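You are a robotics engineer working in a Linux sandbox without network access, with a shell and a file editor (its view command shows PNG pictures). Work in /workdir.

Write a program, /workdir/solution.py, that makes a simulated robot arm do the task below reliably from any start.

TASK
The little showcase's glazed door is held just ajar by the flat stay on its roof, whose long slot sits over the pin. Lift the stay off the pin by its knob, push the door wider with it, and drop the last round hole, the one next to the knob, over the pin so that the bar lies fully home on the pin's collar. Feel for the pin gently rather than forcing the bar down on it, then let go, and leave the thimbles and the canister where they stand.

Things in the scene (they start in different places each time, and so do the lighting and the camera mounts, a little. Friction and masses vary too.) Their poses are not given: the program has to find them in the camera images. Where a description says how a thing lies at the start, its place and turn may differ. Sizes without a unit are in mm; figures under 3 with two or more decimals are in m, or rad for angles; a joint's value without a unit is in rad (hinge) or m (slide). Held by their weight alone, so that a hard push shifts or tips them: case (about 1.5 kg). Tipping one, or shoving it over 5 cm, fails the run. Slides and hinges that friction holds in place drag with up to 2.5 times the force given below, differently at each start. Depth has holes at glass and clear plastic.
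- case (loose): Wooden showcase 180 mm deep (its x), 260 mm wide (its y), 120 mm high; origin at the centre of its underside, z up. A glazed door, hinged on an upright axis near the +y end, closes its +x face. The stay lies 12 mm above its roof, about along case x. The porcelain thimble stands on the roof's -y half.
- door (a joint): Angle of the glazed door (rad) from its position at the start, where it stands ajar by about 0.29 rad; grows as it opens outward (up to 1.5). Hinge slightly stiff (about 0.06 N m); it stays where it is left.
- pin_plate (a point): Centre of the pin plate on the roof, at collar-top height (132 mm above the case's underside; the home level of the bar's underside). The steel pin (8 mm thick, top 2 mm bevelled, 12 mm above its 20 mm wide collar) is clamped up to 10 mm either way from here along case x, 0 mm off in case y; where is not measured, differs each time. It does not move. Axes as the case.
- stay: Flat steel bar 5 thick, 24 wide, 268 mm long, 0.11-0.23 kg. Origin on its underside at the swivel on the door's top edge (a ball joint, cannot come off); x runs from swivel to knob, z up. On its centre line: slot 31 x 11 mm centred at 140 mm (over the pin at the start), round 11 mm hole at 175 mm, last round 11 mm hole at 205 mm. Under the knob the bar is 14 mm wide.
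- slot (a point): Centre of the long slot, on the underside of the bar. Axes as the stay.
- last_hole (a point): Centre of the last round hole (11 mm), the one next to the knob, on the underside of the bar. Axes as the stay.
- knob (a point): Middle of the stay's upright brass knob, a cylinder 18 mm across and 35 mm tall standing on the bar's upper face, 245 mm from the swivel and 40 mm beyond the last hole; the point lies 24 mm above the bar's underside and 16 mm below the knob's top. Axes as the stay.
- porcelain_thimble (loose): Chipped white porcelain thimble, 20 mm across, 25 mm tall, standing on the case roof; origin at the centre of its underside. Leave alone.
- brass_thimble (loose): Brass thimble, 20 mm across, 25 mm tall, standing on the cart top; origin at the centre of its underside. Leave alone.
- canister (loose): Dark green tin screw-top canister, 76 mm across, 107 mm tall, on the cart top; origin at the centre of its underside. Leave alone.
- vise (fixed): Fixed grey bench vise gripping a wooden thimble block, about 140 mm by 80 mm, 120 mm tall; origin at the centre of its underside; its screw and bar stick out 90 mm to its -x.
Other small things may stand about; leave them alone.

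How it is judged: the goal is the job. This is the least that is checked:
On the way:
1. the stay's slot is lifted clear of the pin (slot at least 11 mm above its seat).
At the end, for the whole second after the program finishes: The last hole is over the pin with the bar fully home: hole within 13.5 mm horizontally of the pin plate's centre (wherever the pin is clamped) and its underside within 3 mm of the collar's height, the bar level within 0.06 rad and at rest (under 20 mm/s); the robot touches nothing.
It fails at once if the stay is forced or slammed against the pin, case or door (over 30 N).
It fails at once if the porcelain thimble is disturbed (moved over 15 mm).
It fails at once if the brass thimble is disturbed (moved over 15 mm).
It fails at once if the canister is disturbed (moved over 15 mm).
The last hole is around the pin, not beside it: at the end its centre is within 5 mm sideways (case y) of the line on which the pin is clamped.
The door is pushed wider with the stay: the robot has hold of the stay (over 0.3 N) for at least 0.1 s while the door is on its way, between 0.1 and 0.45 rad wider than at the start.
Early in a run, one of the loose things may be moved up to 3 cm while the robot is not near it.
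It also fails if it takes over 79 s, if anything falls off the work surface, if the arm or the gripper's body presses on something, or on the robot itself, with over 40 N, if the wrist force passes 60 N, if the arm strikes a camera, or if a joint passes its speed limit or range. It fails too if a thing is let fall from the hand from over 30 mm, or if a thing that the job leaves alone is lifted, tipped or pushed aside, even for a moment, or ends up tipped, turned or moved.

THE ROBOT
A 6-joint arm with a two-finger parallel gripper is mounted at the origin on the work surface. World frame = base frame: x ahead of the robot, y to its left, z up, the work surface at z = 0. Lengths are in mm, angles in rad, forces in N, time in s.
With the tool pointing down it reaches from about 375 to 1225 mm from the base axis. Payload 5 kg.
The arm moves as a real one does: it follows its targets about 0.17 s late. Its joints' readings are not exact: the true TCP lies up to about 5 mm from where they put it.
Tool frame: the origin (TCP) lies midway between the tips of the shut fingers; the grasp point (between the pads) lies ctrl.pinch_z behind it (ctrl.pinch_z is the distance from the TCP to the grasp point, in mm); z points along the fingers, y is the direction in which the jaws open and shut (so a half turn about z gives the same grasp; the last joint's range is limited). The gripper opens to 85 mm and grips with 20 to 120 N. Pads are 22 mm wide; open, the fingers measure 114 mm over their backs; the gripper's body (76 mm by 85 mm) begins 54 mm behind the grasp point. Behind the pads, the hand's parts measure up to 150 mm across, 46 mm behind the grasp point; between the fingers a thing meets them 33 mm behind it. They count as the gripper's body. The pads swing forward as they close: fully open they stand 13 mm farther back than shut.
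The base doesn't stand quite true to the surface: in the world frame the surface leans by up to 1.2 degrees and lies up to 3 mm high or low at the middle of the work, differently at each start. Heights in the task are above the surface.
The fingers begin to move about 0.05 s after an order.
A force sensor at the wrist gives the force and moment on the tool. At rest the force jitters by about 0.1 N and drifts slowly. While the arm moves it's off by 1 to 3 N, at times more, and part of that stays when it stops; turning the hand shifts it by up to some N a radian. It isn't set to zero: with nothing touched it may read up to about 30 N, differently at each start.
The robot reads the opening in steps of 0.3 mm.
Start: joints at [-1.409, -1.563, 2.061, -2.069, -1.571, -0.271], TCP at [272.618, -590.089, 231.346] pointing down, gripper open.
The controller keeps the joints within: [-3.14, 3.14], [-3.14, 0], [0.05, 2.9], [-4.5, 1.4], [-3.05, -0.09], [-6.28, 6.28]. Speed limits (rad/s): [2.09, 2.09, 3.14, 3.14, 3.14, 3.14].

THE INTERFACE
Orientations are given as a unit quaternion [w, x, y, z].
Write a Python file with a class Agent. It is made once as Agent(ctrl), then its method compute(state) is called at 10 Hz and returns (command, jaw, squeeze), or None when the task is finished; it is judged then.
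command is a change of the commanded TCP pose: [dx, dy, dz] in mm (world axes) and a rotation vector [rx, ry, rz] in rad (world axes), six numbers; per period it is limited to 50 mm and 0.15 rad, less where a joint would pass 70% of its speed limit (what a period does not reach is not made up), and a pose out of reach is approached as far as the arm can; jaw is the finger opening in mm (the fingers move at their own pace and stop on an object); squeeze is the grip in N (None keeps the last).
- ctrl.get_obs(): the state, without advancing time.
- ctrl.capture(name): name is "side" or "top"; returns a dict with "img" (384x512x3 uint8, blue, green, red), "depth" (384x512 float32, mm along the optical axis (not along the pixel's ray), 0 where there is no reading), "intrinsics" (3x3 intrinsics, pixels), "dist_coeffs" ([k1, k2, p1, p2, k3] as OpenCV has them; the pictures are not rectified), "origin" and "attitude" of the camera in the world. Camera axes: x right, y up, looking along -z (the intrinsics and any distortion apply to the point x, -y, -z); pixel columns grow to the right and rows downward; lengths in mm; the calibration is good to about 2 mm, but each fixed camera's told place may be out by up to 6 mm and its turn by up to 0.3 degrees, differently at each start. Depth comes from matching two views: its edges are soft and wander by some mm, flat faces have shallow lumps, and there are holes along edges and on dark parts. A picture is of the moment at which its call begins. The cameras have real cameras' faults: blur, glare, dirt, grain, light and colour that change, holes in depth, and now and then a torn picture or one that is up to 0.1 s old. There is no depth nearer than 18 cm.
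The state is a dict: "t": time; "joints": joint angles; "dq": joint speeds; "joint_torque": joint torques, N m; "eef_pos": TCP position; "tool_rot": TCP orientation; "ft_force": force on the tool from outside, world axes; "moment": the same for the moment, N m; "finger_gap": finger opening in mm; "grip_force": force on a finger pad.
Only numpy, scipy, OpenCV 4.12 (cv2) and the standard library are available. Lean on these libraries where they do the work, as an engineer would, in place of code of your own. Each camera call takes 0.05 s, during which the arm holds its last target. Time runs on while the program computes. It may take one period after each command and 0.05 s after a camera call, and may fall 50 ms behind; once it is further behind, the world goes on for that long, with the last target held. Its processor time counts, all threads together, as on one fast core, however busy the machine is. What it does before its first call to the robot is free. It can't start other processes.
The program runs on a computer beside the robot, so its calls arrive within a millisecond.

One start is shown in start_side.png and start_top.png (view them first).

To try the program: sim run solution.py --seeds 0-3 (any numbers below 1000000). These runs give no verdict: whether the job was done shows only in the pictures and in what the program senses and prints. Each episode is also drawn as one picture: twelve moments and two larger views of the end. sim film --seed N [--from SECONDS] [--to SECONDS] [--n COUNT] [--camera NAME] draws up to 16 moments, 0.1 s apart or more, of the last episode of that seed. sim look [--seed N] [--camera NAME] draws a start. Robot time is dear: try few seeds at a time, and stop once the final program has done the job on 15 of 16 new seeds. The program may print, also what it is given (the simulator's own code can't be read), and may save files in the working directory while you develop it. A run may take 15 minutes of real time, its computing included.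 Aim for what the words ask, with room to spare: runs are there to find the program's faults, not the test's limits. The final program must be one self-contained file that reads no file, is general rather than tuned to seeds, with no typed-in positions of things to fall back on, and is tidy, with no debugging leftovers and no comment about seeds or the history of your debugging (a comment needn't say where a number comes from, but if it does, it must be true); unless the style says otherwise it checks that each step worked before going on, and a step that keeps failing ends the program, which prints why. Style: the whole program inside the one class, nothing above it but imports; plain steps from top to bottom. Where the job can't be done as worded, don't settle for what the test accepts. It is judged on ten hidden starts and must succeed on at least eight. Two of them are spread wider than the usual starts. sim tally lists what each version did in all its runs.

View /workdir/start_side.png

View /workdir/start_top.png

```bash
cd /workdir; ls -la; sim --help; nproc; python3 -c "import cv2,scipy,numpy;print(cv2.__version__,scipy.__version__,numpy.__version__)"; python3 -c "import matplotlib"
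```

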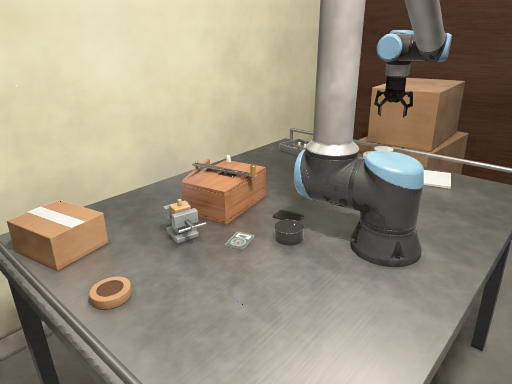

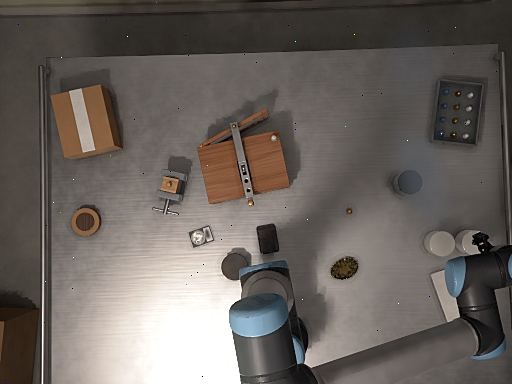

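```text
total 468
drwxr-xr-x  3 agent agent   4096 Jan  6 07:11 .
drwxr-xr-x 23 root  root    4096 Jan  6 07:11 ..
drwxr-xr-x  2 agent agent   4096 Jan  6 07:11 pics
-rw-r--r--  1 agent agent 229569 Jan  1  1970 start_side.png
-rw-r--r--  1 agent agent 231057 Jan  1  1970 start_top.png
usage: sim [-h] {run,look,film,tally} ...

positional arguments:
  {run,look,film,tally}

options:
  -h, --help            show this help message and exit
4
4.12.0 1.16.1 2.3.5
Traceback (most recent call last):
  File "<string>", line 1, in <module>
    import matplotlib
ModuleNotFoundError: No module named 'matplotlib'
```

```bash
cd /workdir; for c in run look film tally; do sim $c --help; done; ls pics
cat > grab.py <<'E'
import numpy as np, pickle, time
class Agent:
    def __init__(s, ctrl):
        s.c=ctrl; s.n=0
        print([a for a in dir(ctrl) if not a.startswith('_')], ctrl.pinch_z)
    def compute(s, st):
        d={'st':st,'top':[s.c.capture('top') for _ in range(8)],'side':[s.c.capture('side') for _ in range(4)]}
        print(st)
        print({k:v for k,v in d['top'][0].items() if k not in('img','depth')})
        print({k:v for k,v in d['side'][0].items() if k not in('img','depth')})
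        pickle.dump(d,open('data/g_%d.pkl'%(abs(int(d['top'][0]['origin'][0]*1000))),'wb'))
        return None
E
mkdir -p data; time sim run grab.py --seeds 0-5; ls data pics
```

```text
usage: sim run [-h] [--seeds SEEDS] [--film] program

positional arguments:
  program

options:
  -h, --help     show this help message and exit
  --seeds SEEDS
  --film
usage: sim look [-h] [--seed SEED] [--camera CAMERA]

options:
  -h, --help       show this help message and exit
  --seed SEED
  --camera CAMERA
usage: sim film [-h] [--seed SEED] [--from START] [--to STOP] [--n N]
                [--camera CAMERA]

options:
  -h, --help       show this help message and exit
  --seed SEED
  --from START
  --to STOP
  --n N
  --camera CAMERA
usage: sim tally [-h] [program]

positional arguments:
  program

options:
  -h, --help  show this help message and exit
seed 0: ran (1.9 s)
  peaks (forces smoothed over 0.04 s; joint_speed as a share of its limit): {'wrist_N': 0.02, 'joint_speed': 0.0}
  printed:
    ['PlanningError', 'capture', 'get_obs', 'pinch_z'] 18.700000000000003
    {'t': 0.0, 'joints': array([-1.4090088 , -1.56330463,  2.06121665, -2.06879659, -1.57079957,
           -0.27102269]), 'dq': array([ 1.52592937e-03, -8.01144228e-04, -3.07032339e-03, -1.40895246e-03,
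           -2.63608758e-03, -1.72411134e-05]), 'joint_torque': array([-4.09816338e-01, -4.11062055e+01, -4.18457588e+01, -4.14280160e+00,
            4.75374464e-05,  1.79722849e-03]), 'eef_pos': array([ 272.61093919, -590.08111793,  231.33829062]), 'tool_rot': array([ 3.39390946e-05,  8.42443928e-01, -5.38784025e-01,  2.82459380e-05]), 'ft_force': array([  6.16681448,  11.75804152, -19.68868583]), 'moment': array([ 0.37459146, -0.02160343,  0.10497469]), 'grip_force': 0.0, 'finger_gap': 85.51400000000001}
    {'intrinsics': array([[608.48,   0.  , 278.22],
           [  0.  , 608.48, 183.02],
           [  0.  ,   0.  ,   1.  ]]), 'dist_coeffs': array([0.0874, 0.    , 0.    , 0.    , 0.    ]), 'origin': array([ 406.28350824,  -61.66061478, 2005.90908739]), 'attitude': array([-0.70408304, -0.02421468,  0.01700508,  0.70950091])}
    {'intrinsics': array([[381.6 ,   0.  , 261.5 ],
           [  0.  , 381.6 , 171.02],
           [  0.  ,   0.  ,   1.  ]]), 'dist_coeffs': array([ 0.16, -0.22,  0.  ,  0.  ,  0.  ]), 'origin': array([-369.80687647,  950.30504713,  588.59846403]), 'attitude': array([-0.29555627, -0.20249828,  0.53821662,  0.76286552])}
seed 1: ran (1.9 s)
  peaks (forces smoothed over 0.04 s; joint_speed as a share of its limit): {'wrist_N': 0.04, 'joint_speed': 0.0}
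  printed:
    ['PlanningError', 'capture', 'get_obs', 'pinch_z'] 18.700000000000003
    {'t': 0.0, 'joints': array([-1.408998  , -1.56329492,  2.06120195, -2.06880741, -1.57079658,
           -0.27099482]), 'dq': array([-0.00059487,  0.00040157, -0.00330398,  0.00066541,  0.00224011,
            0.00265627]), 'joint_torque': array([ 6.63275007e-01, -4.18167292e+01, -4.16305627e+01, -4.12226309e+00,
            4.17411177e-02,  4.01203886e-03]), 'eef_pos': array([ 272.62008267, -590.08977046,  231.3426421 ]), 'tool_rot': array([ 3.88226072e-05,  8.42439328e-01, -5.38791217e-01,  3.46304522e-05]), 'ft_force': array([  1.72483812, -11.27671543,  -5.07881327]), 'moment': array([0.03159814, 0.00571666, 0.00591133]), 'grip_force': 0.0, 'finger_gap': 85.51400000000001}
    {'intrinsics': array([[608.48,   0.  , 278.22],
           [  0.  , 608.48, 183.02],
           [  0.  ,   0.  ,   1.  ]]), 'dist_coeffs': array([0.0874, 0.    , 0.    , 0.    , 0.    ]), 'origin': array([ 421.63475452,  -26.53704377, 2026.06985494]), 'attitude': array([-0.6997024 , -0.01753941,  0.01626916,  0.71403378])}
    {'intrinsics': array([[381.6 ,   0.  , 261.5 ],
           [  0.  , 381.6 , 171.02],
           [  0.  ,   0.  ,   1.  ]]), 'dist_coeffs': array([ 0.16, -0.22,  0.  ,  0.  ,  0.  ]), 'origin': array([-360.57350625,  971.77515206,  602.33026545]), 'attitude': array([-0.28546382, -0.20332583,  0.53420806,  0.76927938])}
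seed 2: ran (1.9 s)
  peaks (forces smoothed over 0.04 s; joint_speed as a share of its limit): {'wrist_N': 0.04, 'joint_speed': 0.0}
  printed:
    ['PlanningError', 'capture', 'get_obs', 'pinch_z'] 18.700000000000003
    {'t': 0.0, 'joints': array([-1.40898391, -1.56329462,  2.06120858, -2.06879765, -1.57080829,
           -0.27098613]), 'dq': array([-0.00059685, -0.00119844,  0.00216718,  0.00052946,  0.0026578 ,
           -0.00223315]), 'joint_torque': array([-6.59505753e-01, -4.09527051e+01, -4.18908601e+01, -4.14675328e+00,
           -8.12004295e-03, -3.07687560e-03]), 'eef_pos': array([ 272.62398845, -590.0800222 ,  231.3371615 ]), 'tool_rot': array([ 3.65173172e-05,  8.42440783e-01, -5.38788944e-01,  2.47016553e-05]), 'ft_force': array([ -0.46192232,  -4.2416899 , -16.91424332]), 'moment': array([ 0.11600972, -0.24901966,  0.06003533]), 'grip_force': 0.0, 'finger_gap': 85.51400000000001}
    {'intrinsics': array([[608.48,   0.  , 278.22],
           [  0.  , 608.48, 183.02],
           [  0.  ,   0.  ,   1.  ]]), 'dist_coeffs': array([0.0874, 0.    , 0.    , 0.    , 0.    ]), 'origin': array([ 392.3674513 ,  -39.96433712, 2028.85957605]), 'attitude': array([ 0.71187552,  0.0231691 , -0.02417764, -0.70150686])}
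    {'intrinsics': array([[381.6 ,   0.  , 261.5 ],
           [  0.  , 381.6 , 171.02],
           [  0.  ,   0.  ,   1.  ]]), 'dist_coeffs': array([ 0.16, -0.22,  0.  ,  0.  ,  0.  ]), 'origin': array([-376.32523602,  966.51196624,  621.02424653]), 'attitude': array([-0.29045031, -0.20584283,  0.53152329,  0.76860285])}
seed 3: ran (1.9 s)
  peaks (forces smoothed over 0.04 s; joint_speed as a share of its limit): {'wrist_N': 0.04, 'joint_speed': 0.0}
  printed:
    ['PlanningError', 'capture', 'get_obs', 'pinch_z'] 18.700000000000003
    {'t': 0.0, 'joints': array([-1.40899408, -1.56329648,  2.0611979 , -2.06879876, -1.57078248,
           -0.27100037]), 'dq': array([-0.0011659 ,  0.00166052,  0.0008773 ,  0.00089261,  0.0006159 ,
           -0.00164476]), 'joint_torque': array([-9.30074112e-01, -4.17485090e+01, -4.16532603e+01, -4.11987603e+00,
           -3.65930055e-02, -5.70711838e-04]), 'eef_pos': array([ 272.62637547, -590.08774628,  231.34510271]), 'tool_rot': array([ 3.29902255e-05,  8.42441880e-01, -5.38787228e-01,  3.88669525e-05]), 'ft_force': array([5.570362  , 0.03321717, 0.62882994]), 'moment': array([-0.00874582, -0.07160986,  0.04821898]), 'grip_force': 0.0, 'finger_gap': 85.51400000000001}
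    {'intrinsics': array([[608.48,   0.  , 278.22],
           [  0.  , 608.48, 183.02],
           [  0.  ,   0.  ,   1.  ]]), 'dist_coeffs': array([0.0874, 0.    , 0.    , 0.    , 0.    ]), 'origin': array([ 372.25978737,  -40.28269945, 2025.98902866]), 'attitude': array([ 0.71491025,  0.02598003, -0.0190538 , -0.69847357])}
    {'intrinsics': array([[381.6 ,   0.  , 261.5 ],
           [  0.  , 381.6 , 171.02],
           [  0.  ,   0.  ,   1.  ]]), 'dist_coeffs': array([ 0.16, -0.22,  0.  ,  0.  ,  0.  ]), 'origin': array([-401.73365881,  977.37971327,  560.82857206]), 'attitude': array([-0.28232688, -0.21069647,  0.55234384,  0.75552287])}
seed 4: ran (1.9 s)
  peaks (forces smoothed over 0.04 s; joint_speed as a share of its limit): {'wrist_N': 0.02, 'joint_speed': 0.0}
  printed:
    ['PlanningError', 'capture', 'get_obs', 'pinch_z'] 18.700000000000003
    {'t': 0.0, 'joints': array([-1.40899579, -1.56329442,  2.06120556, -2.06879033, -1.57079451,
           -0.27100089]), 'dq': array([ 0.00046423,  0.00066317, -0.00021793, -0.0014462 ,  0.00015697,
            0.00035865]), 'joint_torque': array([ 5.87238610e-01, -4.20636608e+01, -4.15665155e+01, -4.11498016e+00,
            2.47011868e-02, -2.48875932e-03]), 'eef_pos': array([ 272.62085783, -590.08221074,  231.33803847]), 'tool_rot': array([ 3.02468680e-05,  8.42441559e-01, -5.38787730e-01,  2.83328503e-05]), 'ft_force': array([-13.92644807,  -1.21537206,  -4.18346082]), 'moment': array([-0.0604623 ,  0.38108951,  0.09892175]), 'grip_force': 0.0, 'finger_gap': 85.51400000000001}
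    {'intrinsics': array([[608.48,   0.  , 278.22],
           [  0.  , 608.48, 183.02],
           [  0.  ,   0.  ,   1.  ]]), 'dist_coeffs': array([0.0874, 0.    , 0.    , 0.    , 0.    ]), 'origin': array([ 412.98867055,  -34.69925716, 2032.1456429 ]), 'attitude': array([ 0.71101153,  0.0214457 , -0.01739878, -0.70263786])}
    {'intrinsics': array([[381.6 ,   0.  , 261.5 ],
           [  0.  , 381.6 , 171.02],
           [  0.  ,   0.  ,   1.  ]]), 'dist_coeffs': array([ 0.16, -0.22,  0.  ,  0.  ,  0.  ]), 'origin': array([-347.64197524,  946.12940128,  613.25221161]), 'attitude': array([-0.2902284 , -0.19178575,  0.53523931,  0.76974319])}
seed 5: ran (1.9 s)
  peaks (forces smoothed over 0.04 s; joint_speed as a share of its limit): {'wrist_N': 0.05, 'joint_speed': 0.0}
  printed:
    ['PlanningError', 'capture', 'get_obs', 'pinch_z'] 18.700000000000003
    {'t': 0.0, 'joints': array([-1.40899341, -1.56330575,  2.06120301, -2.06881505, -1.57079237,
           -0.27101458]), 'dq': array([ 9.03543951e-04,  3.20296644e-03, -2.16168943e-03, -2.17272959e-03,
            6.24714929e-04, -3.99565702e-05]), 'joint_torque': array([-6.51244411e-01, -4.06743842e+01, -4.19808115e+01, -4.15128234e+00,
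           -6.45940203e-03,  2.01771800e-03]), 'eef_pos': array([ 272.62416463, -590.08938672,  231.34968724]), 'tool_rot': array([ 4.39046102e-05,  8.42445887e-01, -5.38780960e-01,  4.20103245e-05]), 'ft_force': array([  2.6512808 , -13.81549274,  -2.71557748]), 'moment': array([-0.94904997, -0.10805857, -0.38231454]), 'grip_force': 0.0, 'finger_gap': 85.51400000000001}
    {'intrinsics': array([[608.48,   0.  , 278.22],
           [  0.  , 608.48, 183.02],
           [  0.  ,   0.  ,   1.  ]]), 'dist_coeffs': array([0.0874, 0.    , 0.    , 0.    , 0.    ]), 'origin': array([ 398.78092593,  -51.5499155 , 2014.6545239 ]), 'attitude': array([-0.70101075, -0.02186115,  0.01726409,  0.71260647])}
    {'intrinsics': array([[381.6 ,   0.  , 261.5 ],
           [  0.  , 381.6 , 171.02],
           [  0.  ,   0.  ,   1.  ]]), 'dist_coeffs': array([ 0.16, -0.22,  0.  ,  0.  ,  0.  ]), 'origin': array([-387.18729724,  957.45876986,  611.07271748]), 'attitude': array([-0.27714182, -0.21727271,  0.5341723 ,  0.76853428])}
6 run
data:
g_372259.pkl
g_392367.pkl
g_398780.pkl
g_406283.pkl
g_412988.pkl
g_421634.pkl

pics:

real	0m15.099s
user	0m0.018s
sys	0m0.008s
```

```bash
cd /workdir; cat > common.py <<'E'
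import numpy as np, cv2, pickle, glob
from scipy.spatial.transform import Rotation as R
def rot(c):
    q=c['attitude']; return R.from_quat([q[1],q[2],q[3],q[0]]).as_matrix()@np.diag([1,-1,-1.])
def proj(c,P):
    Rm=rot(c); p=(np.asarray(P,float).reshape(-1,3)-c['origin'])@Rm
    x=p[:,:2]/p[:,2:]; r2=(x**2).sum(1,keepdims=True); k=c['dist_coeffs']
    x=x*(1+k[0]*r2+k[1]*r2**2); K=c['intrinsics']
    return x*[K[0,0],K[1,1]]+K[:2,2]
def cloud(c,d):
    v,u=np.mgrid[:384,:512]
    x=cv2.undistortPoints(np.stack([u,v],-1).reshape(-1,1,2).astype(float),c['intrinsics'],c['dist_coeffs']).reshape(384,512,2)
    p=np.dstack([x,np.ones((384,512))])*d[...,None]
    return p@rot(c).T+c['origin']
E
cat > v1.py <<'E'
from common import *
rows=[]
for f in sorted(glob.glob('data/g_*')):
    d=pickle.load(open(f,'rb'))
    c=d['top'][0]
    im=np.median([x['img'] for x in d['top']],0).astype(np.uint8)
    D=np.array([x['depth'] for x in d['top']]); D[D==0]=np.nan
    P=cloud(c,np.nanmedian(D,0)); z=P[...,2]
    m=((z>100)&(z<160)&(P[...,0]>400)).astype(np.uint8)
    n,l,s,ce=cv2.connectedComponentsWithStats(m); k=1+s[1:,4].argmax(); u,v=ce[k].astype(int)
    print(f,P[v,u])
    sl=np.s_[v-64:v+64,u-64:u+64]
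    a=cv2.resize(im[sl],None,fx=4,fy=4,interpolation=cv2.INTER_CUBIC)
    b=cv2.applyColorMap(np.nan_to_num((z[sl]-100)*255/80).clip(0,255).astype(np.uint8),cv2.COLORMAP_JET); b[np.isnan(z[sl])]=0
    b=cv2.resize(b,None,fx=4,fy=4,interpolation=0)
    s=d['side'][0]; u,v=proj(s,P[v,u])[0].astype(int)
    e=cv2.resize(np.median([x['img'] for x in d['side']],0).astype(np.uint8)[v-64:v+64,u-64:u+64],None,fx=4,fy=4,interpolation=cv2.INTER_CUBIC)
    rows.append(np.hstack([a,b,e]))
cv2.imwrite('a.png',np.vstack(rows[:3]));cv2.imwrite('b.png',np.vstack(rows[3:]))
E
python3 v1.py 2>/dev/null
```

View /workdir/a.png

View /workdir/b.png

```text
data/g_372259.pkl [571.78520642  17.01923742 118.99474138]
data/g_392367.pkl [539.21633731  61.81243732 142.9301264 ]
data/g_398780.pkl [530.9821387  100.32813101 123.71662877]
data/g_406283.pkl [546.24822155  18.71190173 145.11987004]
data/g_412988.pkl [577.44490702   9.733827   123.63205721]
data/g_421634.pkl [604.83663661 -15.73586116 115.12113018]
```

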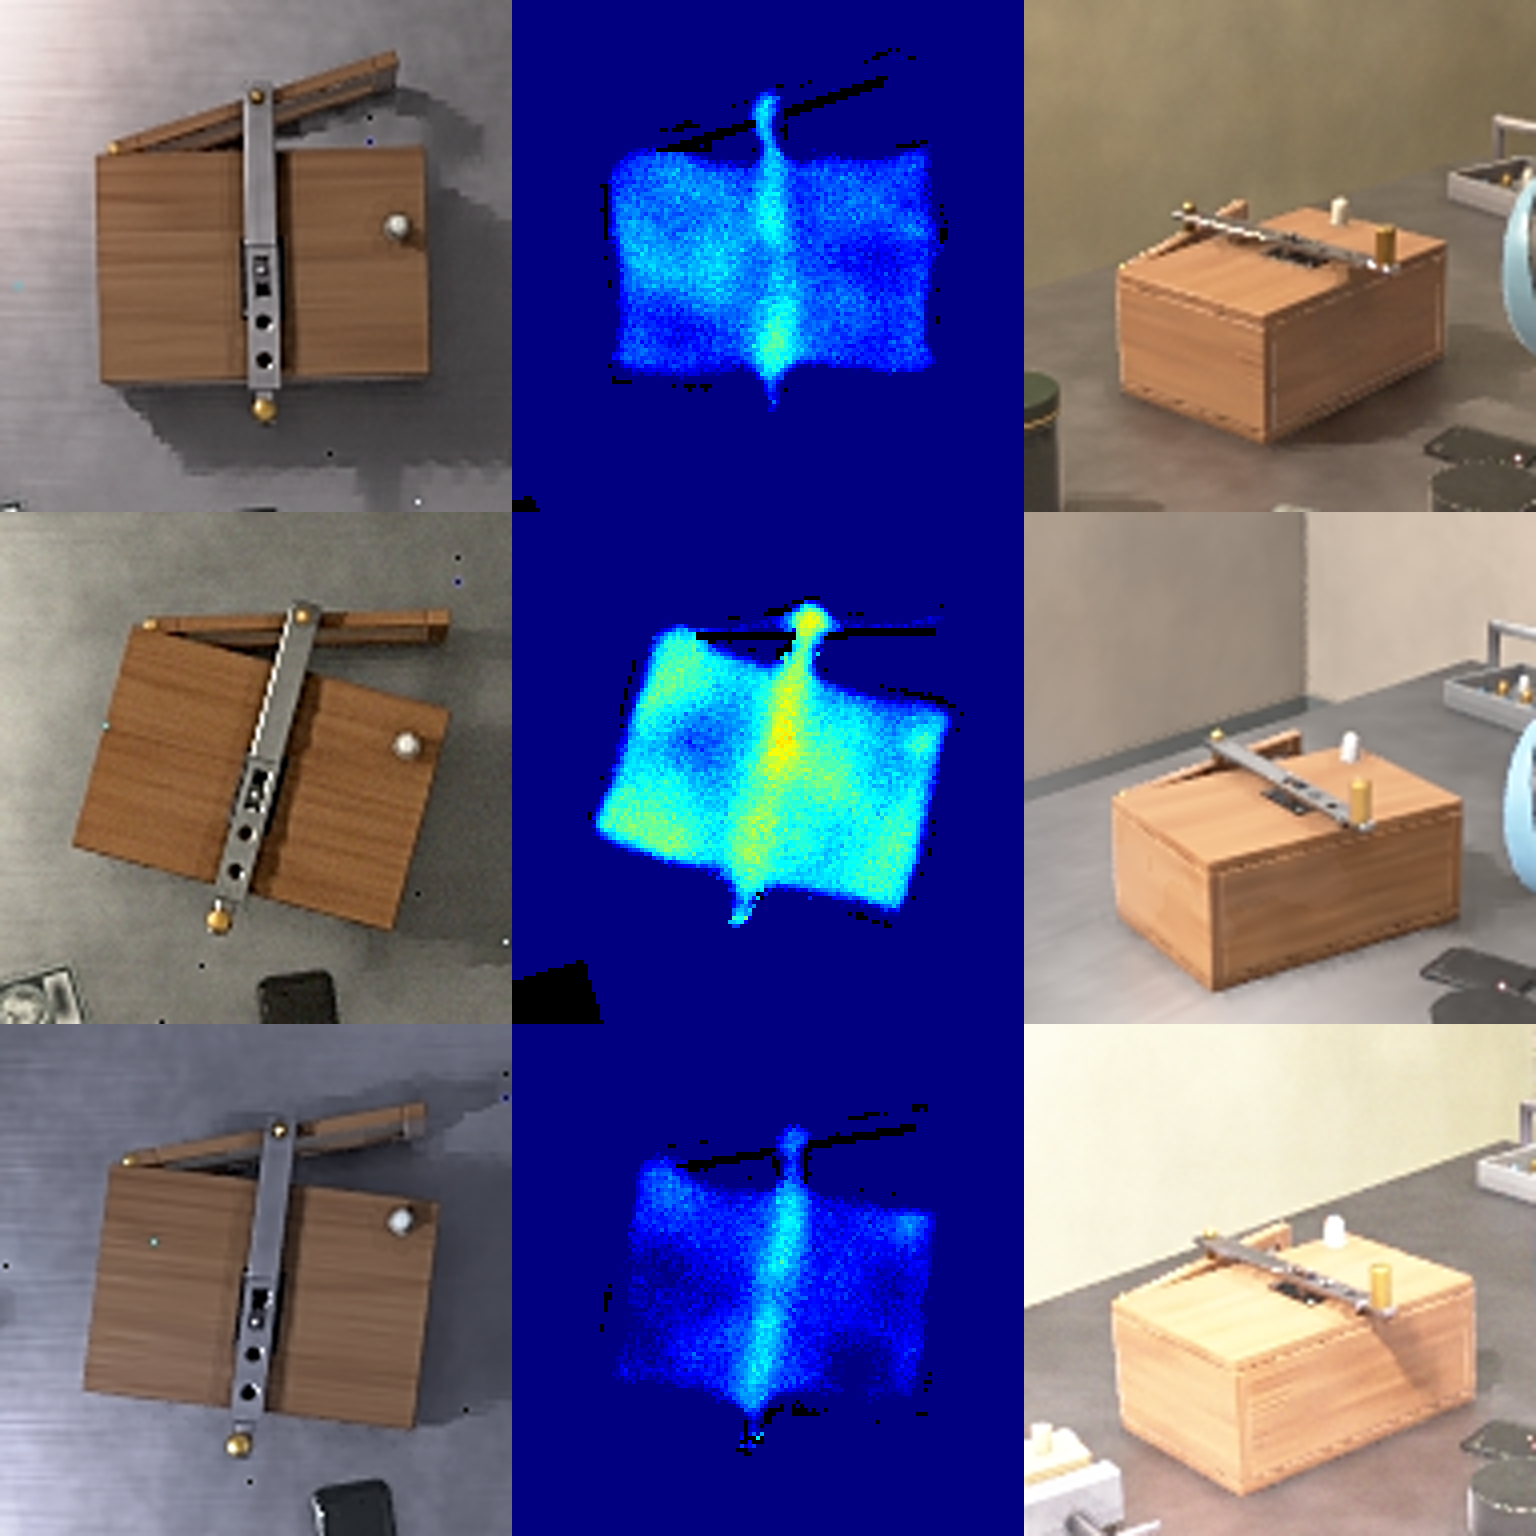

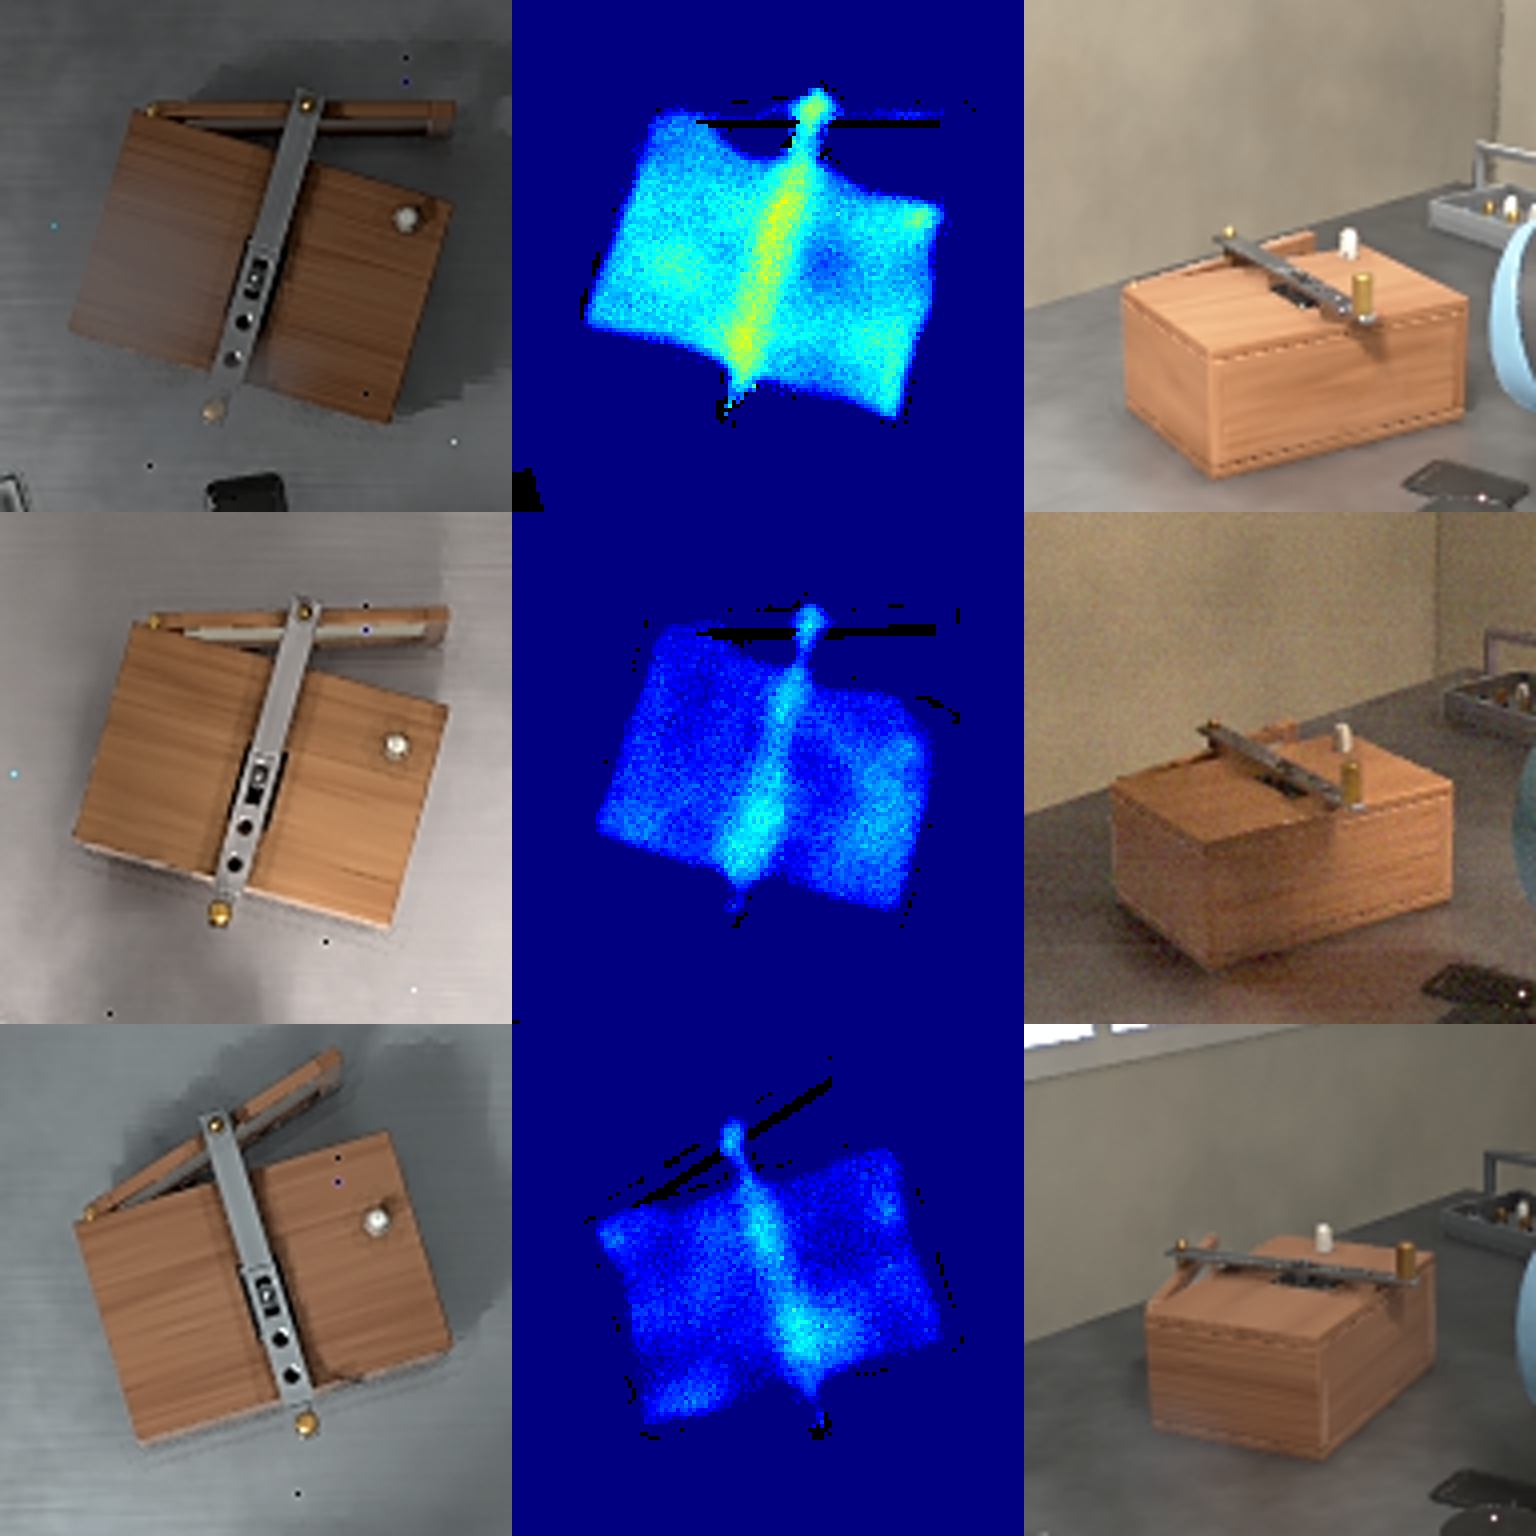

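```bash
cd /workdir; cat > v2.py <<'E'
from common import *
from scipy.optimize import minimize
from scipy.ndimage import map_coordinates as mc
def W(p,xy,z):
    c,s=np.cos(p[2]),np.sin(p[2]); xy=np.asarray(xy,float)
    return np.stack([p[0]+c*xy[...,0]-s*xy[...,1],p[1]+s*xy[...,0]+c*xy[...,1],np.full(xy.shape[:-1],z)],-1)
def samp(c,im,P):
    uv=proj(c,P); return mc(im,[uv[:,1],uv[:,0]],order=1).reshape(P.shape[:-1])
rows=[];rows2=[]
for f in sorted(glob.glob('data/g_*')):
    d=pickle.load(open(f,'rb'))
    c=d['top'][0]
    im=np.median([x['img'] for x in d['top']],0).astype(np.float32)
    D=np.array([x['depth'] for x in d['top']])
    P=cloud(c,np.median(D,0)); z=P[...,2]
    m=((z>85)&(z<165)&(P[...,0]>400)).astype(np.uint8)
    m=cv2.morphologyEx(m,cv2.MORPH_OPEN,np.ones((15,15)))
    n,l,s,ce=cv2.connectedComponentsWithStats(m); k=1+s[1:,4].argmax()
    (x,y),(w,h),a=cv2.minAreaRect(P[l==k][:,:2].astype(np.float32))
    a=np.radians(a+(90 if w>h else 0)); a=(a+np.pi/2)%np.pi-np.pi/2
    warm=(im[...,2]-im[...,0])/(im.sum(2)+30)
    t=np.linspace(-1,1,40)
    def E(o): return np.vstack([np.c_[t*80,t*0+130+o],np.c_[t*80,t*0-130-o],np.c_[t*0-90-o,t*120],np.c_[t*0+90+o,t*45-70]])
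    def cost(p):
        p=p*[1,1,.01]; return -np.mean(samp(c,warm,W(p,E(-2.5),120))-samp(c,warm,W(p,E(2.5),120)))
    p0=np.array([x,y,a*100]); r=minimize(cost,p0,method='Nelder-Mead',options=dict(initial_simplex=p0+np.vstack([np.zeros(3),np.eye(3)*3])))
    p=r.x*[1,1,.01]; print(f,(x,y,a,w,h),p,r.fun)
    g=np.stack(np.meshgrid(np.arange(170,-150,-.5),np.arange(140,-140,-.5),indexing='ij'),-1)
    uv=proj(c,W(p,g,130)).reshape(g.shape).astype(np.float32)
    b=cv2.remap(im,uv[...,0],uv[...,1],cv2.INTER_CUBIC); rows.append((b*120/b.mean()).clip(0,255))
    w_=cv2.remap(warm,uv[...,0],uv[...,1],cv2.INTER_CUBIC); rows2.append((w_*700+60).clip(0,255))
cv2.imwrite('a.png',np.vstack([np.hstack(rows[:3]),np.hstack(rows[3:])]))
cv2.imwrite('b.png',np.vstack([np.hstack(rows2[:3]),np.hstack(rows2[3:])]))
E
python3 v2.py
```

View /workdir/a.png

View /workdir/b.png

```text
data/g_372259.pkl (568.2372436523438, 16.37071990966797, np.float64(0.026204217238321226), 180.30308532714844, 259.1020812988281) [5.66171314e+02 1.23239743e+01 5.40753125e-02] -0.12094471603631973
data/g_392367.pkl (536.9898071289062, 57.86541748046875, np.float64(-0.24321118918066897), 257.24700927734375, 183.56375122070312) [ 5.33994178e+02  5.87515177e+01 -2.40999805e-01] -0.14709115028381348
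data/g_398780.pkl (526.3171997070312, 97.75372314453125, np.float64(-0.05403860115296144), 249.204345703125, 180.16415405273438) [ 5.20775235e+02  9.69040997e+01 -1.30682658e-01] -0.11716826260089874
data/g_406283.pkl (541.159912109375, 19.4129638671875, np.float64(-0.2823878867123888), 263.60577392578125, 189.0088348388672) [ 5.41447996e+02  1.64621632e+01 -2.90336156e-01] -0.11777178943157196
data/g_412988.pkl (576.0106201171875, 7.1157379150390625, np.float64(-0.2602839159808399), 260.2786560058594, 184.34593200683594) [ 5.76512239e+02  6.84508322e+00 -2.57694518e-01] -0.12588539719581604
data/g_421634.pkl (603.6547241210938, -17.302139282226562, np.float64(0.22248874990935552), 181.37457275390625, 255.58299255371094) [ 6.02858454e+02 -2.01914250e+01  2.69715097e-01] -0.12227225303649902
[ WARN:0@1.164] global loadsave.cpp:1063 imwrite_ Unsupported depth image for selected encoder is fallbacked to CV_8U.
```

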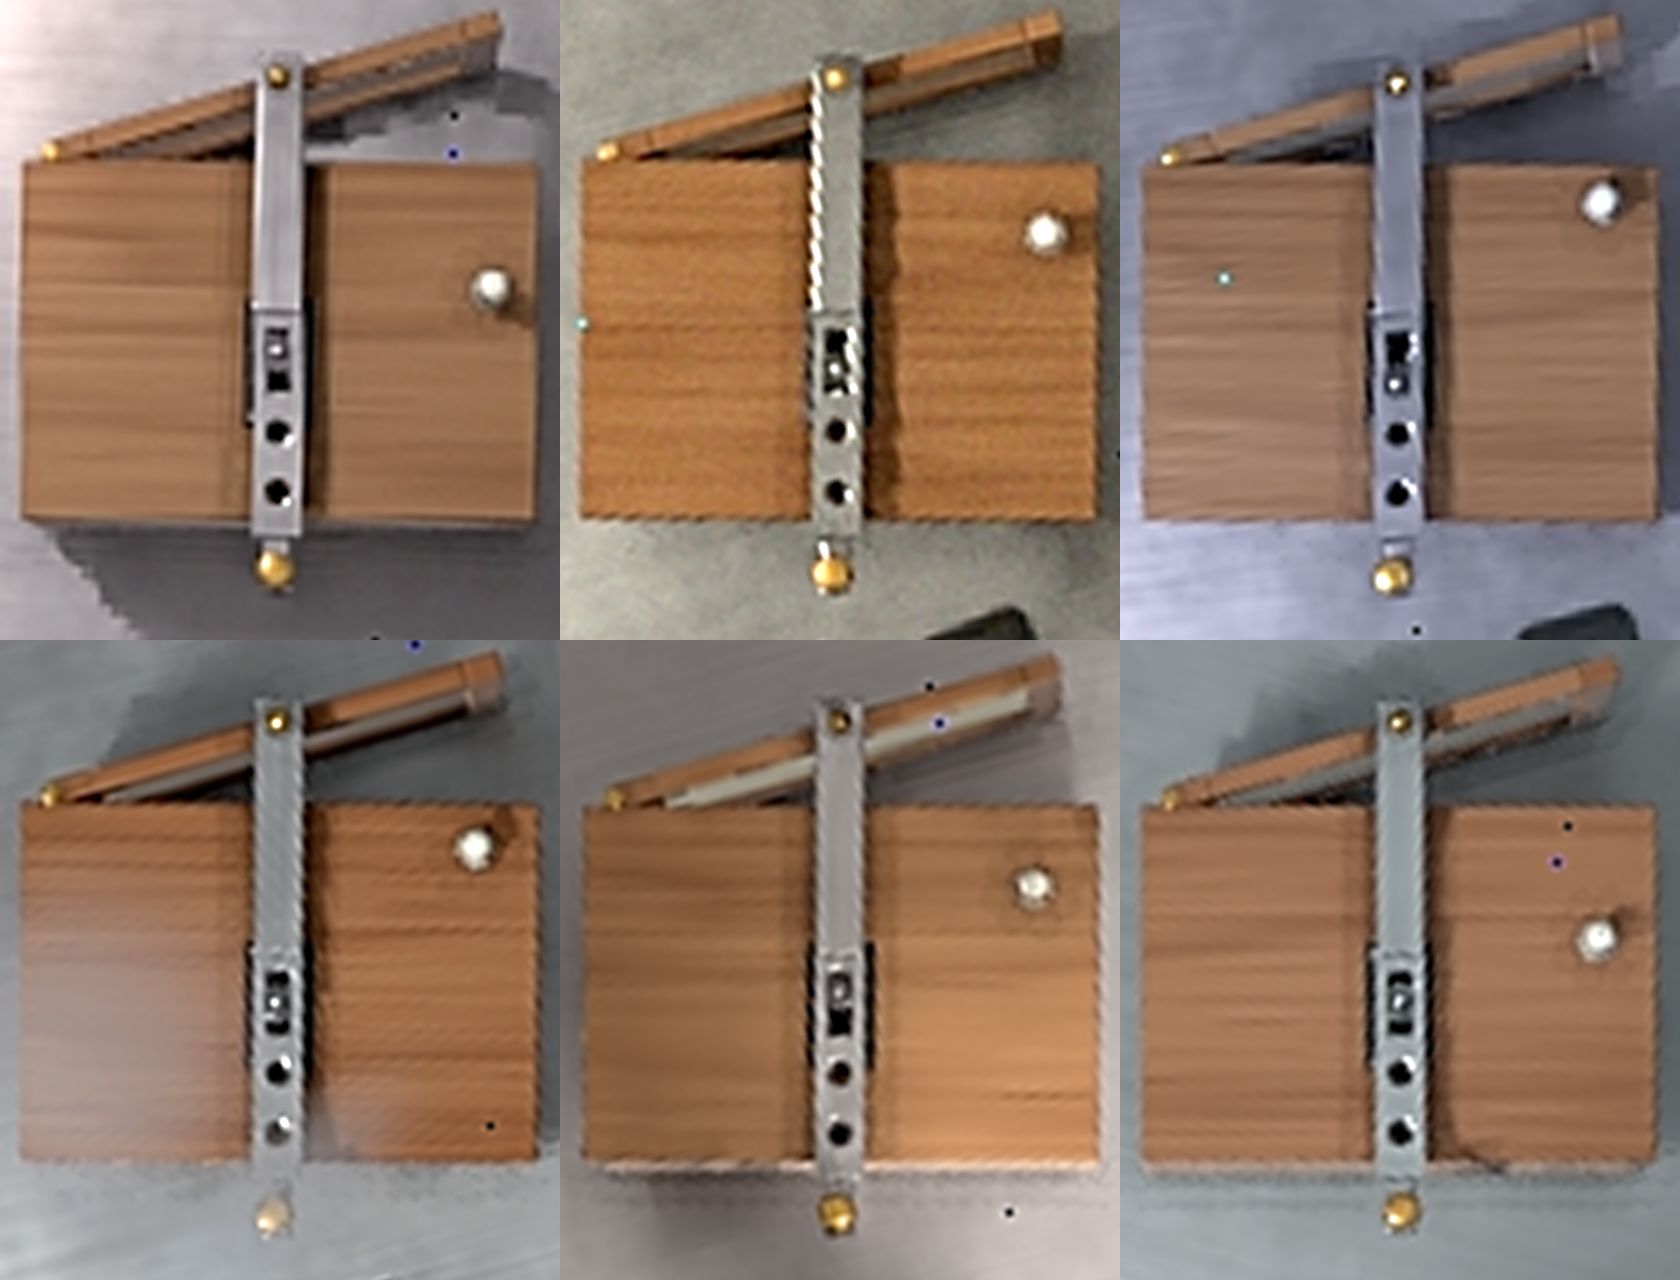

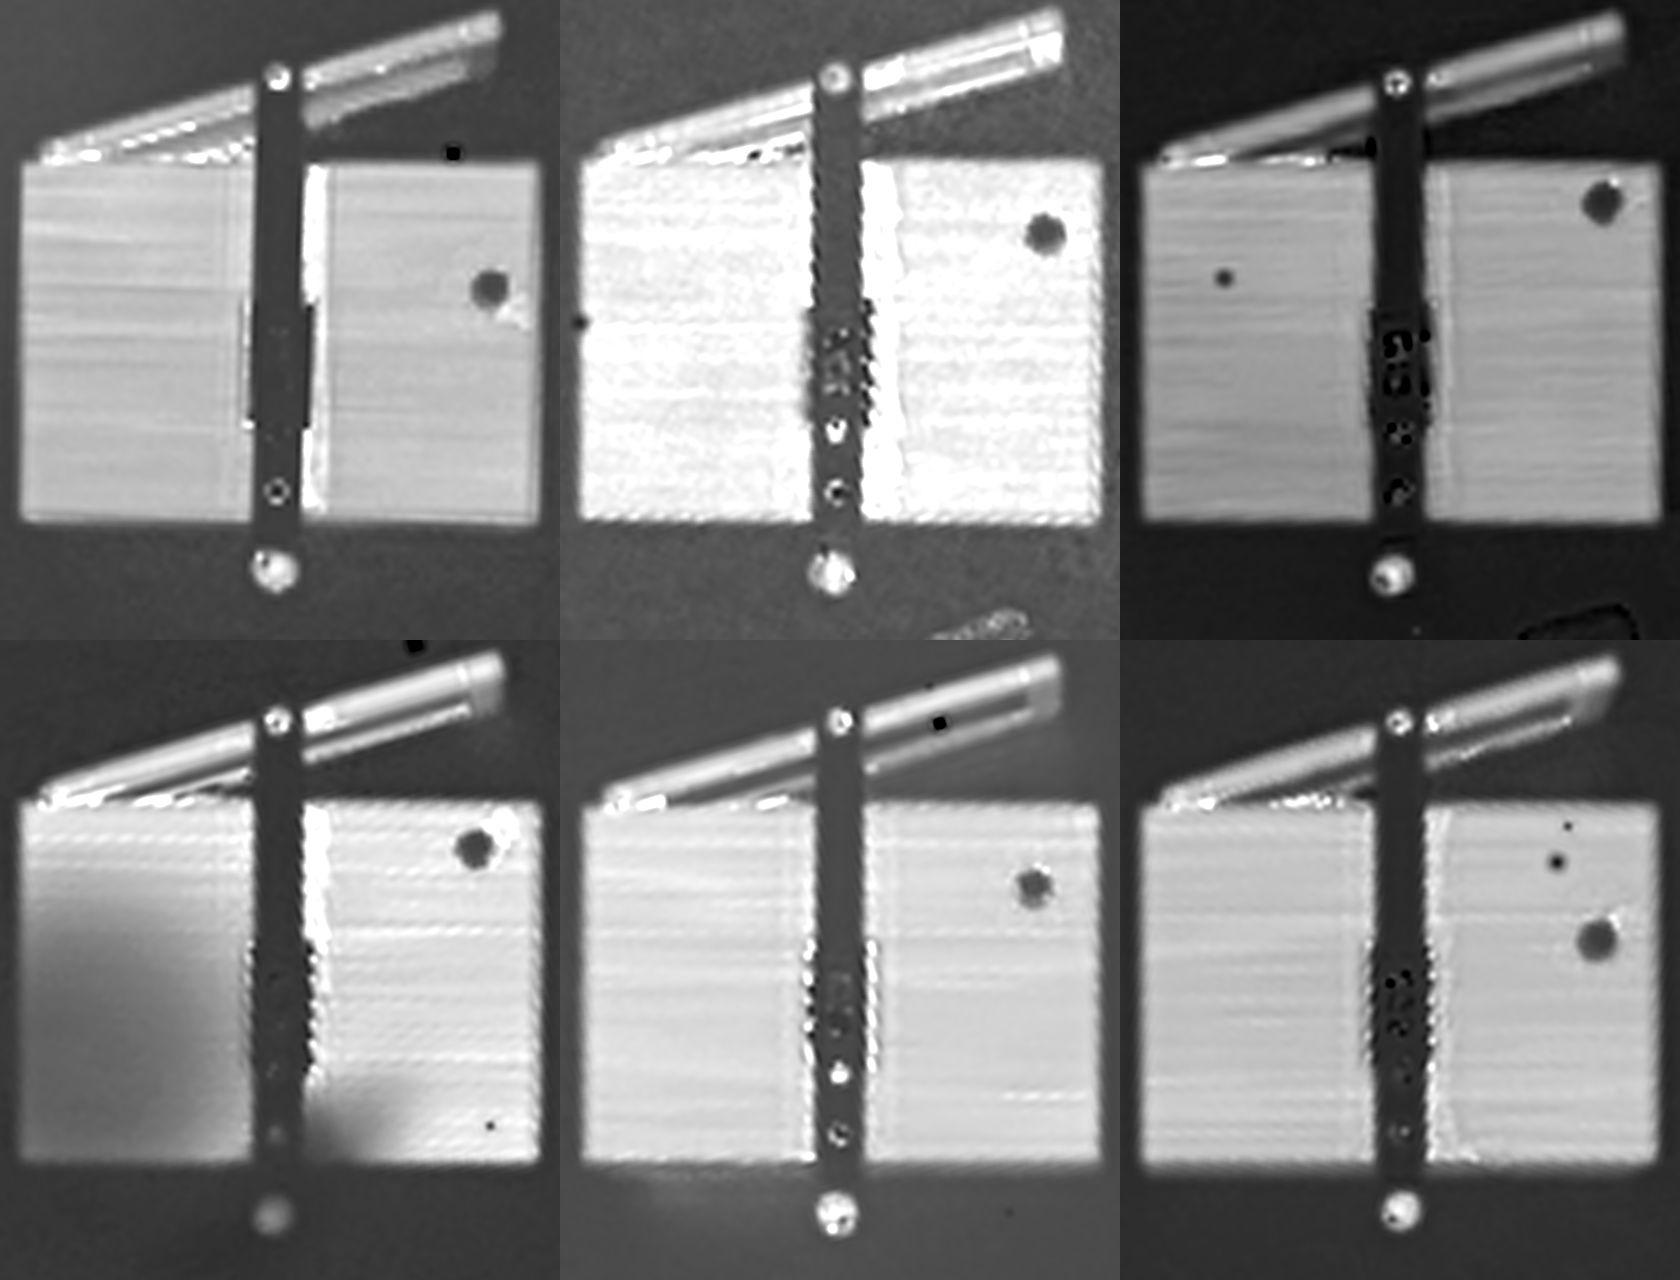

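```bash
cd /workdir; cat > base.py <<'E'
import cv2
import numpy as np
from scipy.ndimage import map_coordinates
from scipy.optimize import minimize
from scipy.spatial.transform import Rotation


class Base:
    def __init__(self, ctrl):
        self.ctrl = ctrl
        self.state = ctrl.get_obs()
        self.pos = np.array(self.state["eef_pos"], float)
        self.rot = Rotation.from_quat(self.state["tool_rot"], scalar_first=True)
        self.jaw = 85.0
        self.steps = self.job()
        self.log=[]; self.tag=''

    def compute(self, state):
        self.state = state
        c = next(self.steps, None)
        self.log.append(dict(state,cmd=self.pos.copy(),jaw=self.jaw,tag=self.tag))
        if c is None:
            import pickle; pickle.dump(self.log,open('data/log_%d.pkl'%abs(self.cam['origin'][0]*1000),'wb'))
        return c

    def snapshot(self):
        shots = [self.ctrl.capture("top") for _ in range(5)]
        self.cam = shots[0]
        self.cam_rot = Rotation.from_quat(self.cam["attitude"], scalar_first=True).as_matrix() * [1, -1, -1]
        img = np.median([s["img"] for s in shots], axis=0)
        self.depth = np.median([s["depth"] for s in shots], axis=0)
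        self.grey = img.mean(axis=2)
        self.warm = (img[..., 2] - img[..., 0]) / (img.sum(axis=2) + 30)

    def sample(self, image, pose, xy, z):
        c, s = np.cos(pose[2]), np.sin(pose[2])
        world = np.c_[xy @ [[c, s], [-s, c]] + pose[:2], np.full(len(xy), z)]
        p = (world - self.cam["origin"]) @ self.cam_rot
        uv = cv2.projectPoints(p, np.zeros(3), np.zeros(3), self.cam["intrinsics"], self.cam["dist_coeffs"])[0][:, 0]
        return map_coordinates(image, uv.T[::-1], order=1)

    def fit(self, score, pose, step):
        scale = np.array([1, 1, 0.01])
        r = minimize(lambda d: -score(pose + d * scale), np.zeros(3), method="Nelder-Mead",
                     options=dict(initial_simplex=np.vstack([np.zeros(3), step * np.eye(3)]), xatol=0.05, fatol=1e-4))
        return pose + r.x * scale, -r.fun

    def roof_score(self, pose):
        t = np.linspace(-1, 1, 24)
        one = np.ones_like(t)
        def outline(o):
            return np.vstack([np.c_[80 * t, (130 + o) * one], np.c_[80 * t, -(130 + o) * one],
                              np.c_[-(90 + o) * one, 120 * t], np.c_[(90 + o) * one, 45 * t - 70]])
        return np.mean(self.sample(self.warm, pose, outline(-3), 120) - self.sample(self.warm, pose, outline(3), 120))

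    def spot(self, image, pose, x, inner, outer, z):
        a = np.arange(12) * np.pi / 6
        ring = np.c_[np.cos(a), np.sin(a)]
        v = self.sample(image, pose, np.vstack([inner * ring, outer * ring]) + [x, 0], z)
        return v[:12].mean(), v[12:].mean()

    def stay_cues(self, pose):
        x = np.r_[np.linspace(45, 110, 12), np.linspace(185, 215, 6)]
        def sides(y):
            return np.r_[np.c_[x, x * 0 + y], np.c_[x, x * 0 - y]]
        edges = np.mean(self.sample(self.warm, pose, sides(14), 135) - self.sample(self.warm, pose, sides(10), 135))
        swivel = np.subtract(*self.spot(self.warm, pose, 0, 3.5, 8, 142))
        knob = np.subtract(*self.spot(self.warm, pose, 245, 7, 12, 168))
        holes = [self.spot(self.grey, pose, h, 3, 8, 136) for h in (175, 205)]
        dark = np.mean([(rim - mid) / (rim + mid + 1) for mid, rim in holes])
        return np.array([2 * edges, swivel, knob, 0.3 * dark])

    def find(self):
        v, u = np.mgrid[:384:2, :512:2]
        rays = cv2.undistortPoints(np.dstack([u, v]).reshape(-1, 1, 2).astype(float), self.cam["intrinsics"], self.cam["dist_coeffs"]).reshape(*u.shape, 2)
        pts = (np.dstack([rays, np.ones(u.shape)]) * self.depth[v, u, None]) @ self.cam_rot.T + self.cam["origin"]
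        high = ((pts[..., 2] > 85) & (pts[..., 2] < 170)).astype(np.uint8)
        high = cv2.morphologyEx(high, cv2.MORPH_OPEN, cv2.getStructuringElement(cv2.MORPH_ELLIPSE, (11, 11)))
        count, labels = cv2.connectedComponents(high)
        best = None
        for k in range(1, count):
            centre, size, angle = cv2.minAreaRect(pts[labels == k][:, :2].astype(np.float32))
            if abs(min(size) - 180) > 40 or abs(max(size) - 260) > 50:
                continue
            yaw = np.radians(angle) + (np.pi / 2 if size[0] > size[1] else 0)
            for turn in (0, np.pi):
                case, _ = self.fit(self.roof_score, np.r_[centre, yaw + turn], 4)
                ahead = np.array([np.cos(case[2]), np.sin(case[2])])
                f=lambda p: self.stay_cues(p).sum()
                guess = max((np.r_[case[:2] + x * ahead, case[2] + np.pi] for x in range(112, 150, 2)), key=f)
                stay, score = self.fit(f, guess, 1.5)
                if best is None or score > best[0]:
                    best = score, case, stay
        return best

    def order(self, pos, rot):
        c = np.r_[pos - self.pos, (rot * self.rot.inv()).as_rotvec()]
        self.pos, self.rot = np.array(pos, float), rot
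        return c, self.jaw, 20.0

    def wait(self, n):
        f=[]
        for _ in range(n):
            yield self.order(self.pos, self.rot)
            f.append(self.state['ft_force'])
        return np.mean(f[-3:],axis=0)

    def move(self, pos, rot=None, speed=100, ease=True):
        rot = self.rot if rot is None else rot
        p0, r0 = self.pos, self.rot
        w = (rot * r0.inv()).as_rotvec()
        n = int(np.ceil(10 * max(np.linalg.norm(pos - p0) / speed, np.linalg.norm(w) / 0.9, 0.1)))
        for i in range(1, n + 1):
            s = (1 - np.cos(np.pi * i / n)) / 2 if ease else i/n
            yield self.order(p0 + s * (pos - p0), Rotation.from_rotvec(s * w) * r0)

    def down(self, yaw):
        return Rotation.from_euler("xz", [np.pi, yaw])
E
cat > v3.py <<'E'
from common import *
from base import *
import time
class C:
    def __init__(s,d): s.d=d;s.i=0
    def get_obs(s): return s.d['st']
    def capture(s,n): s.i+=1; return s.d[n][s.i%8]
Base.job=lambda s:0
for f in sorted(glob.glob('data/g_*')):
    a=Base(C(pickle.load(open(f,'rb')))); t=time.process_time(); a.snapshot(); t1=time.process_time(); sc,c,s=a.find()
    Rm=np.array([[np.cos(c[2]),np.sin(c[2])],[-np.sin(c[2]),np.cos(c[2])]])
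    u=np.array([np.cos(s[2]),np.sin(s[2])])
    print(f,c.round(3),Rm@(s[:2]-c[:2]),Rm@(s[:2]+140*u-c[:2]),round(s[2]-c[2]-np.pi,4),a.stay_cues(s).round(3),t1-t,time.process_time()-t1)
    xs=np.arange(124,157,2.); print(np.mean([a.sample(a.grey,s,np.c_[xs,xs*0+y],142) for y in(-1.5,0,1.5)],0).astype(int))
E
python3 v3.py
cat base.py > e1.py; cat >> e1.py <<'E'
class Agent(Base):
    def feel(self, axis, thr, rate=1.0):
        f0 = yield from self.wait(6)
        while self.jaw>12:
            self.jaw-=rate
            yield self.order(self.pos,self.rot)
            f=(self.state['ft_force']-f0)@axis
            if abs(f)>thr: break
        g=self.state['finger_gap']
        yield from self.wait(4)
        print(self.tag,f,g,self.jaw)
        return -np.sign(f)*(g/2-9)*-1
    def job(self):
        self.snapshot(); sc,case,stay=self.find()
        u=np.array([np.cos(stay[2]),np.sin(stay[2]),0]); v=np.cross([0,0,1],u); Z=np.array([0,0,1.])
        knob=np.r_[stay[:2],149]+245*u
        yaw=(stay[2])%(2*np.pi)-np.pi
        self.tag='travel'; self.jaw=62
        yield from self.move(np.array([480,-300,300.]),self.down(-.6),250)
        yield from self.move(knob+80*Z,self.down(yaw),200)
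        yield from self.wait(5)
        self.tag='desc'
        yield from self.move(knob,speed=50)
        self.tag='lat'
        o=yield from self.feel(v,1.2)
        self.jaw=62; yield from self.wait(4)
        knob=knob+o*v
        self.tag='turn'
        yield from self.move(knob,self.down(yaw-np.pi/2))
        self.tag='along'
        o=yield from self.feel(u,0.6)
        self.jaw=50; yield from self.wait(4)
        knob=knob+o*u
        self.tag='turn'
        yield from self.move(knob,self.down(yaw))
        self.jaw=30
        yield from self.wait(6)
        self.tag='grip'
        while self.jaw>10:
            self.jaw-=1.5
            yield from self.wait(1)
        self.jaw=0
        f0=yield from self.wait(8)
        self.tag='up'
        yield from self.move(knob+6*Z,speed=10)
        f0=yield from self.wait(8)
        self.tag='push'
        for i in range(80):
            yield self.order(self.pos-0.3*u,self.rot)
            if (self.state['ft_force']-f0)@u>4.5: break
        yield from self.wait(6)
        self.tag='back'
        yield from self.move(self.pos+5*u,speed=3,ease=False)
        f0=yield from self.wait(6)
        self.tag='down'
        for i in range(60):
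            yield self.order(self.pos-0.2*Z,self.rot)
            if (self.state['ft_force']-f0)@Z>6: break
        yield from self.wait(6)
        self.jaw=40
        yield from self.wait(6)
        for l in self.log: l['u']=u; l['knob']=knob
E
sim run e1.py --seeds 0-1
cat > pl.py <<'E'
import pickle,sys,numpy as np
L=pickle.load(open(sys.argv[1],'rb')); u=L[0]['u']; v=np.cross([0,0,1],u); M=np.array([u,v,[0,0,1]]); k=L[0]['knob']; f0=L[0]['ft_force']; m0=L[0]['moment']
np.set_printoptions(precision=2,suppress=True,floatmode='fixed',sign=' ',linewidth=200)
for i,l in enumerate(L):
    if len(sys.argv)>2 and l['tag'] not in sys.argv[2].split(','): continue
    if l['tag'] in('travel','turn') and i%4: continue
    print('%.1f'%l['t'],l['tag'],M@(l['eef_pos']-k),M@(l['ft_force']-f0),'%.1f %.1f %.1f'%(l['jaw'],l['finger_gap'],l['grip_force']))
E
ls data
```

```text
data/g_372259.pkl [5.66142e+02 1.25330e+01 5.10000e-02] [128.78883879   0.35016579] [-11.20983791   0.95887121] -0.0043 [0.406 0.213 0.135 0.271] 0.04427415400000001 0.07591999800000004
[ 79  36  62  77  95 147 124  53  75  86  82  35   1   0   0  19 103]
data/g_392367.pkl [534.411  58.819   6.042] [129.054272     1.06504802] [-10.94572752   1.07670497] -0.0001 [0.479 0.102 0.143 0.243] 0.04028890099999982 0.16151665400000015
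[ 91  35   0   0   0   1  25  47  59 112 179 136  91  53  33  56 154]
data/g_398780.pkl [520.809  96.927   6.151] [127.58915308   0.4037266 ] [-12.41082554   0.32635512] 0.0006 [0.21  0.149 0.14  0.272] 0.03465731599999988 0.07429603700000009
[ 63  25   1   0   1   1   0   8  37  49  53  59 100 160  96  72  83]
data/g_406283.pkl [541.223  16.687   5.994] [128.23172689  -0.42188448] [-11.76075695   1.02879416] -0.0104 [0.307 0.182 0.054 0.195] 0.03659562800000016 0.08191812199999982
[ 64  10   6  17  35  45  49  94 116  69  60  71  65  32   4  19  52]
data/g_412988.pkl [576.336   6.896   6.027] [127.85550455  -0.88268233] [-1.21416875e+01  4.01407622e-03] -0.0063 [0.331 0.205 0.167 0.244] 0.028547292000000057 0.08142858200000003
[117  53  45  77 108 144 136  93 101  88  31   5   0   0   0   3  89]
data/g_421634.pkl [ 6.0272e+02 -2.0115e+01  2.6900e-01] [127.62561975   0.56453095] [-12.37374145   0.14160766] 0.003 [0.305 0.16  0.152 0.244] 0.03711141800000006 0.07623766099999996
[ 84  27   4  57  97  83 118 164 141  93  73  83  76  28   6  15  89]
seed 0: ran (38.25 s, 0.1 s of it while the program computed)
  peaks (forces smoothed over 0.04 s; joint_speed as a share of its limit): {'wrist_N': 9.1, 'joint_speed': 0.43}
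  printed:
    lat 1.9660147355293371 19.987000000000002 20.0
    along 0.9480437235500468 25.047000000000004 25.0
seed 1: ran (40.25 s, 0.1 s of it while the program computed)
  peaks (forces smoothed over 0.04 s; joint_speed as a share of its limit): {'wrist_N': 9.55, 'joint_speed': 0.43}
  printed:
    lat 1.5267744360284972 35.92600000000001 36.0
    along 0.7264862016461561 16.951 13.0
seed 0 drawn, picture: /workdir/pics/film_8_0.png
seed 1 drawn, picture: /workdir/pics/film_8_1.png
2 run
g_372259.pkl
g_392367.pkl
g_398780.pkl
g_406283.pkl
g_412988.pkl
g_421634.pkl
log_406283.pkl
log_421634.pkl
```

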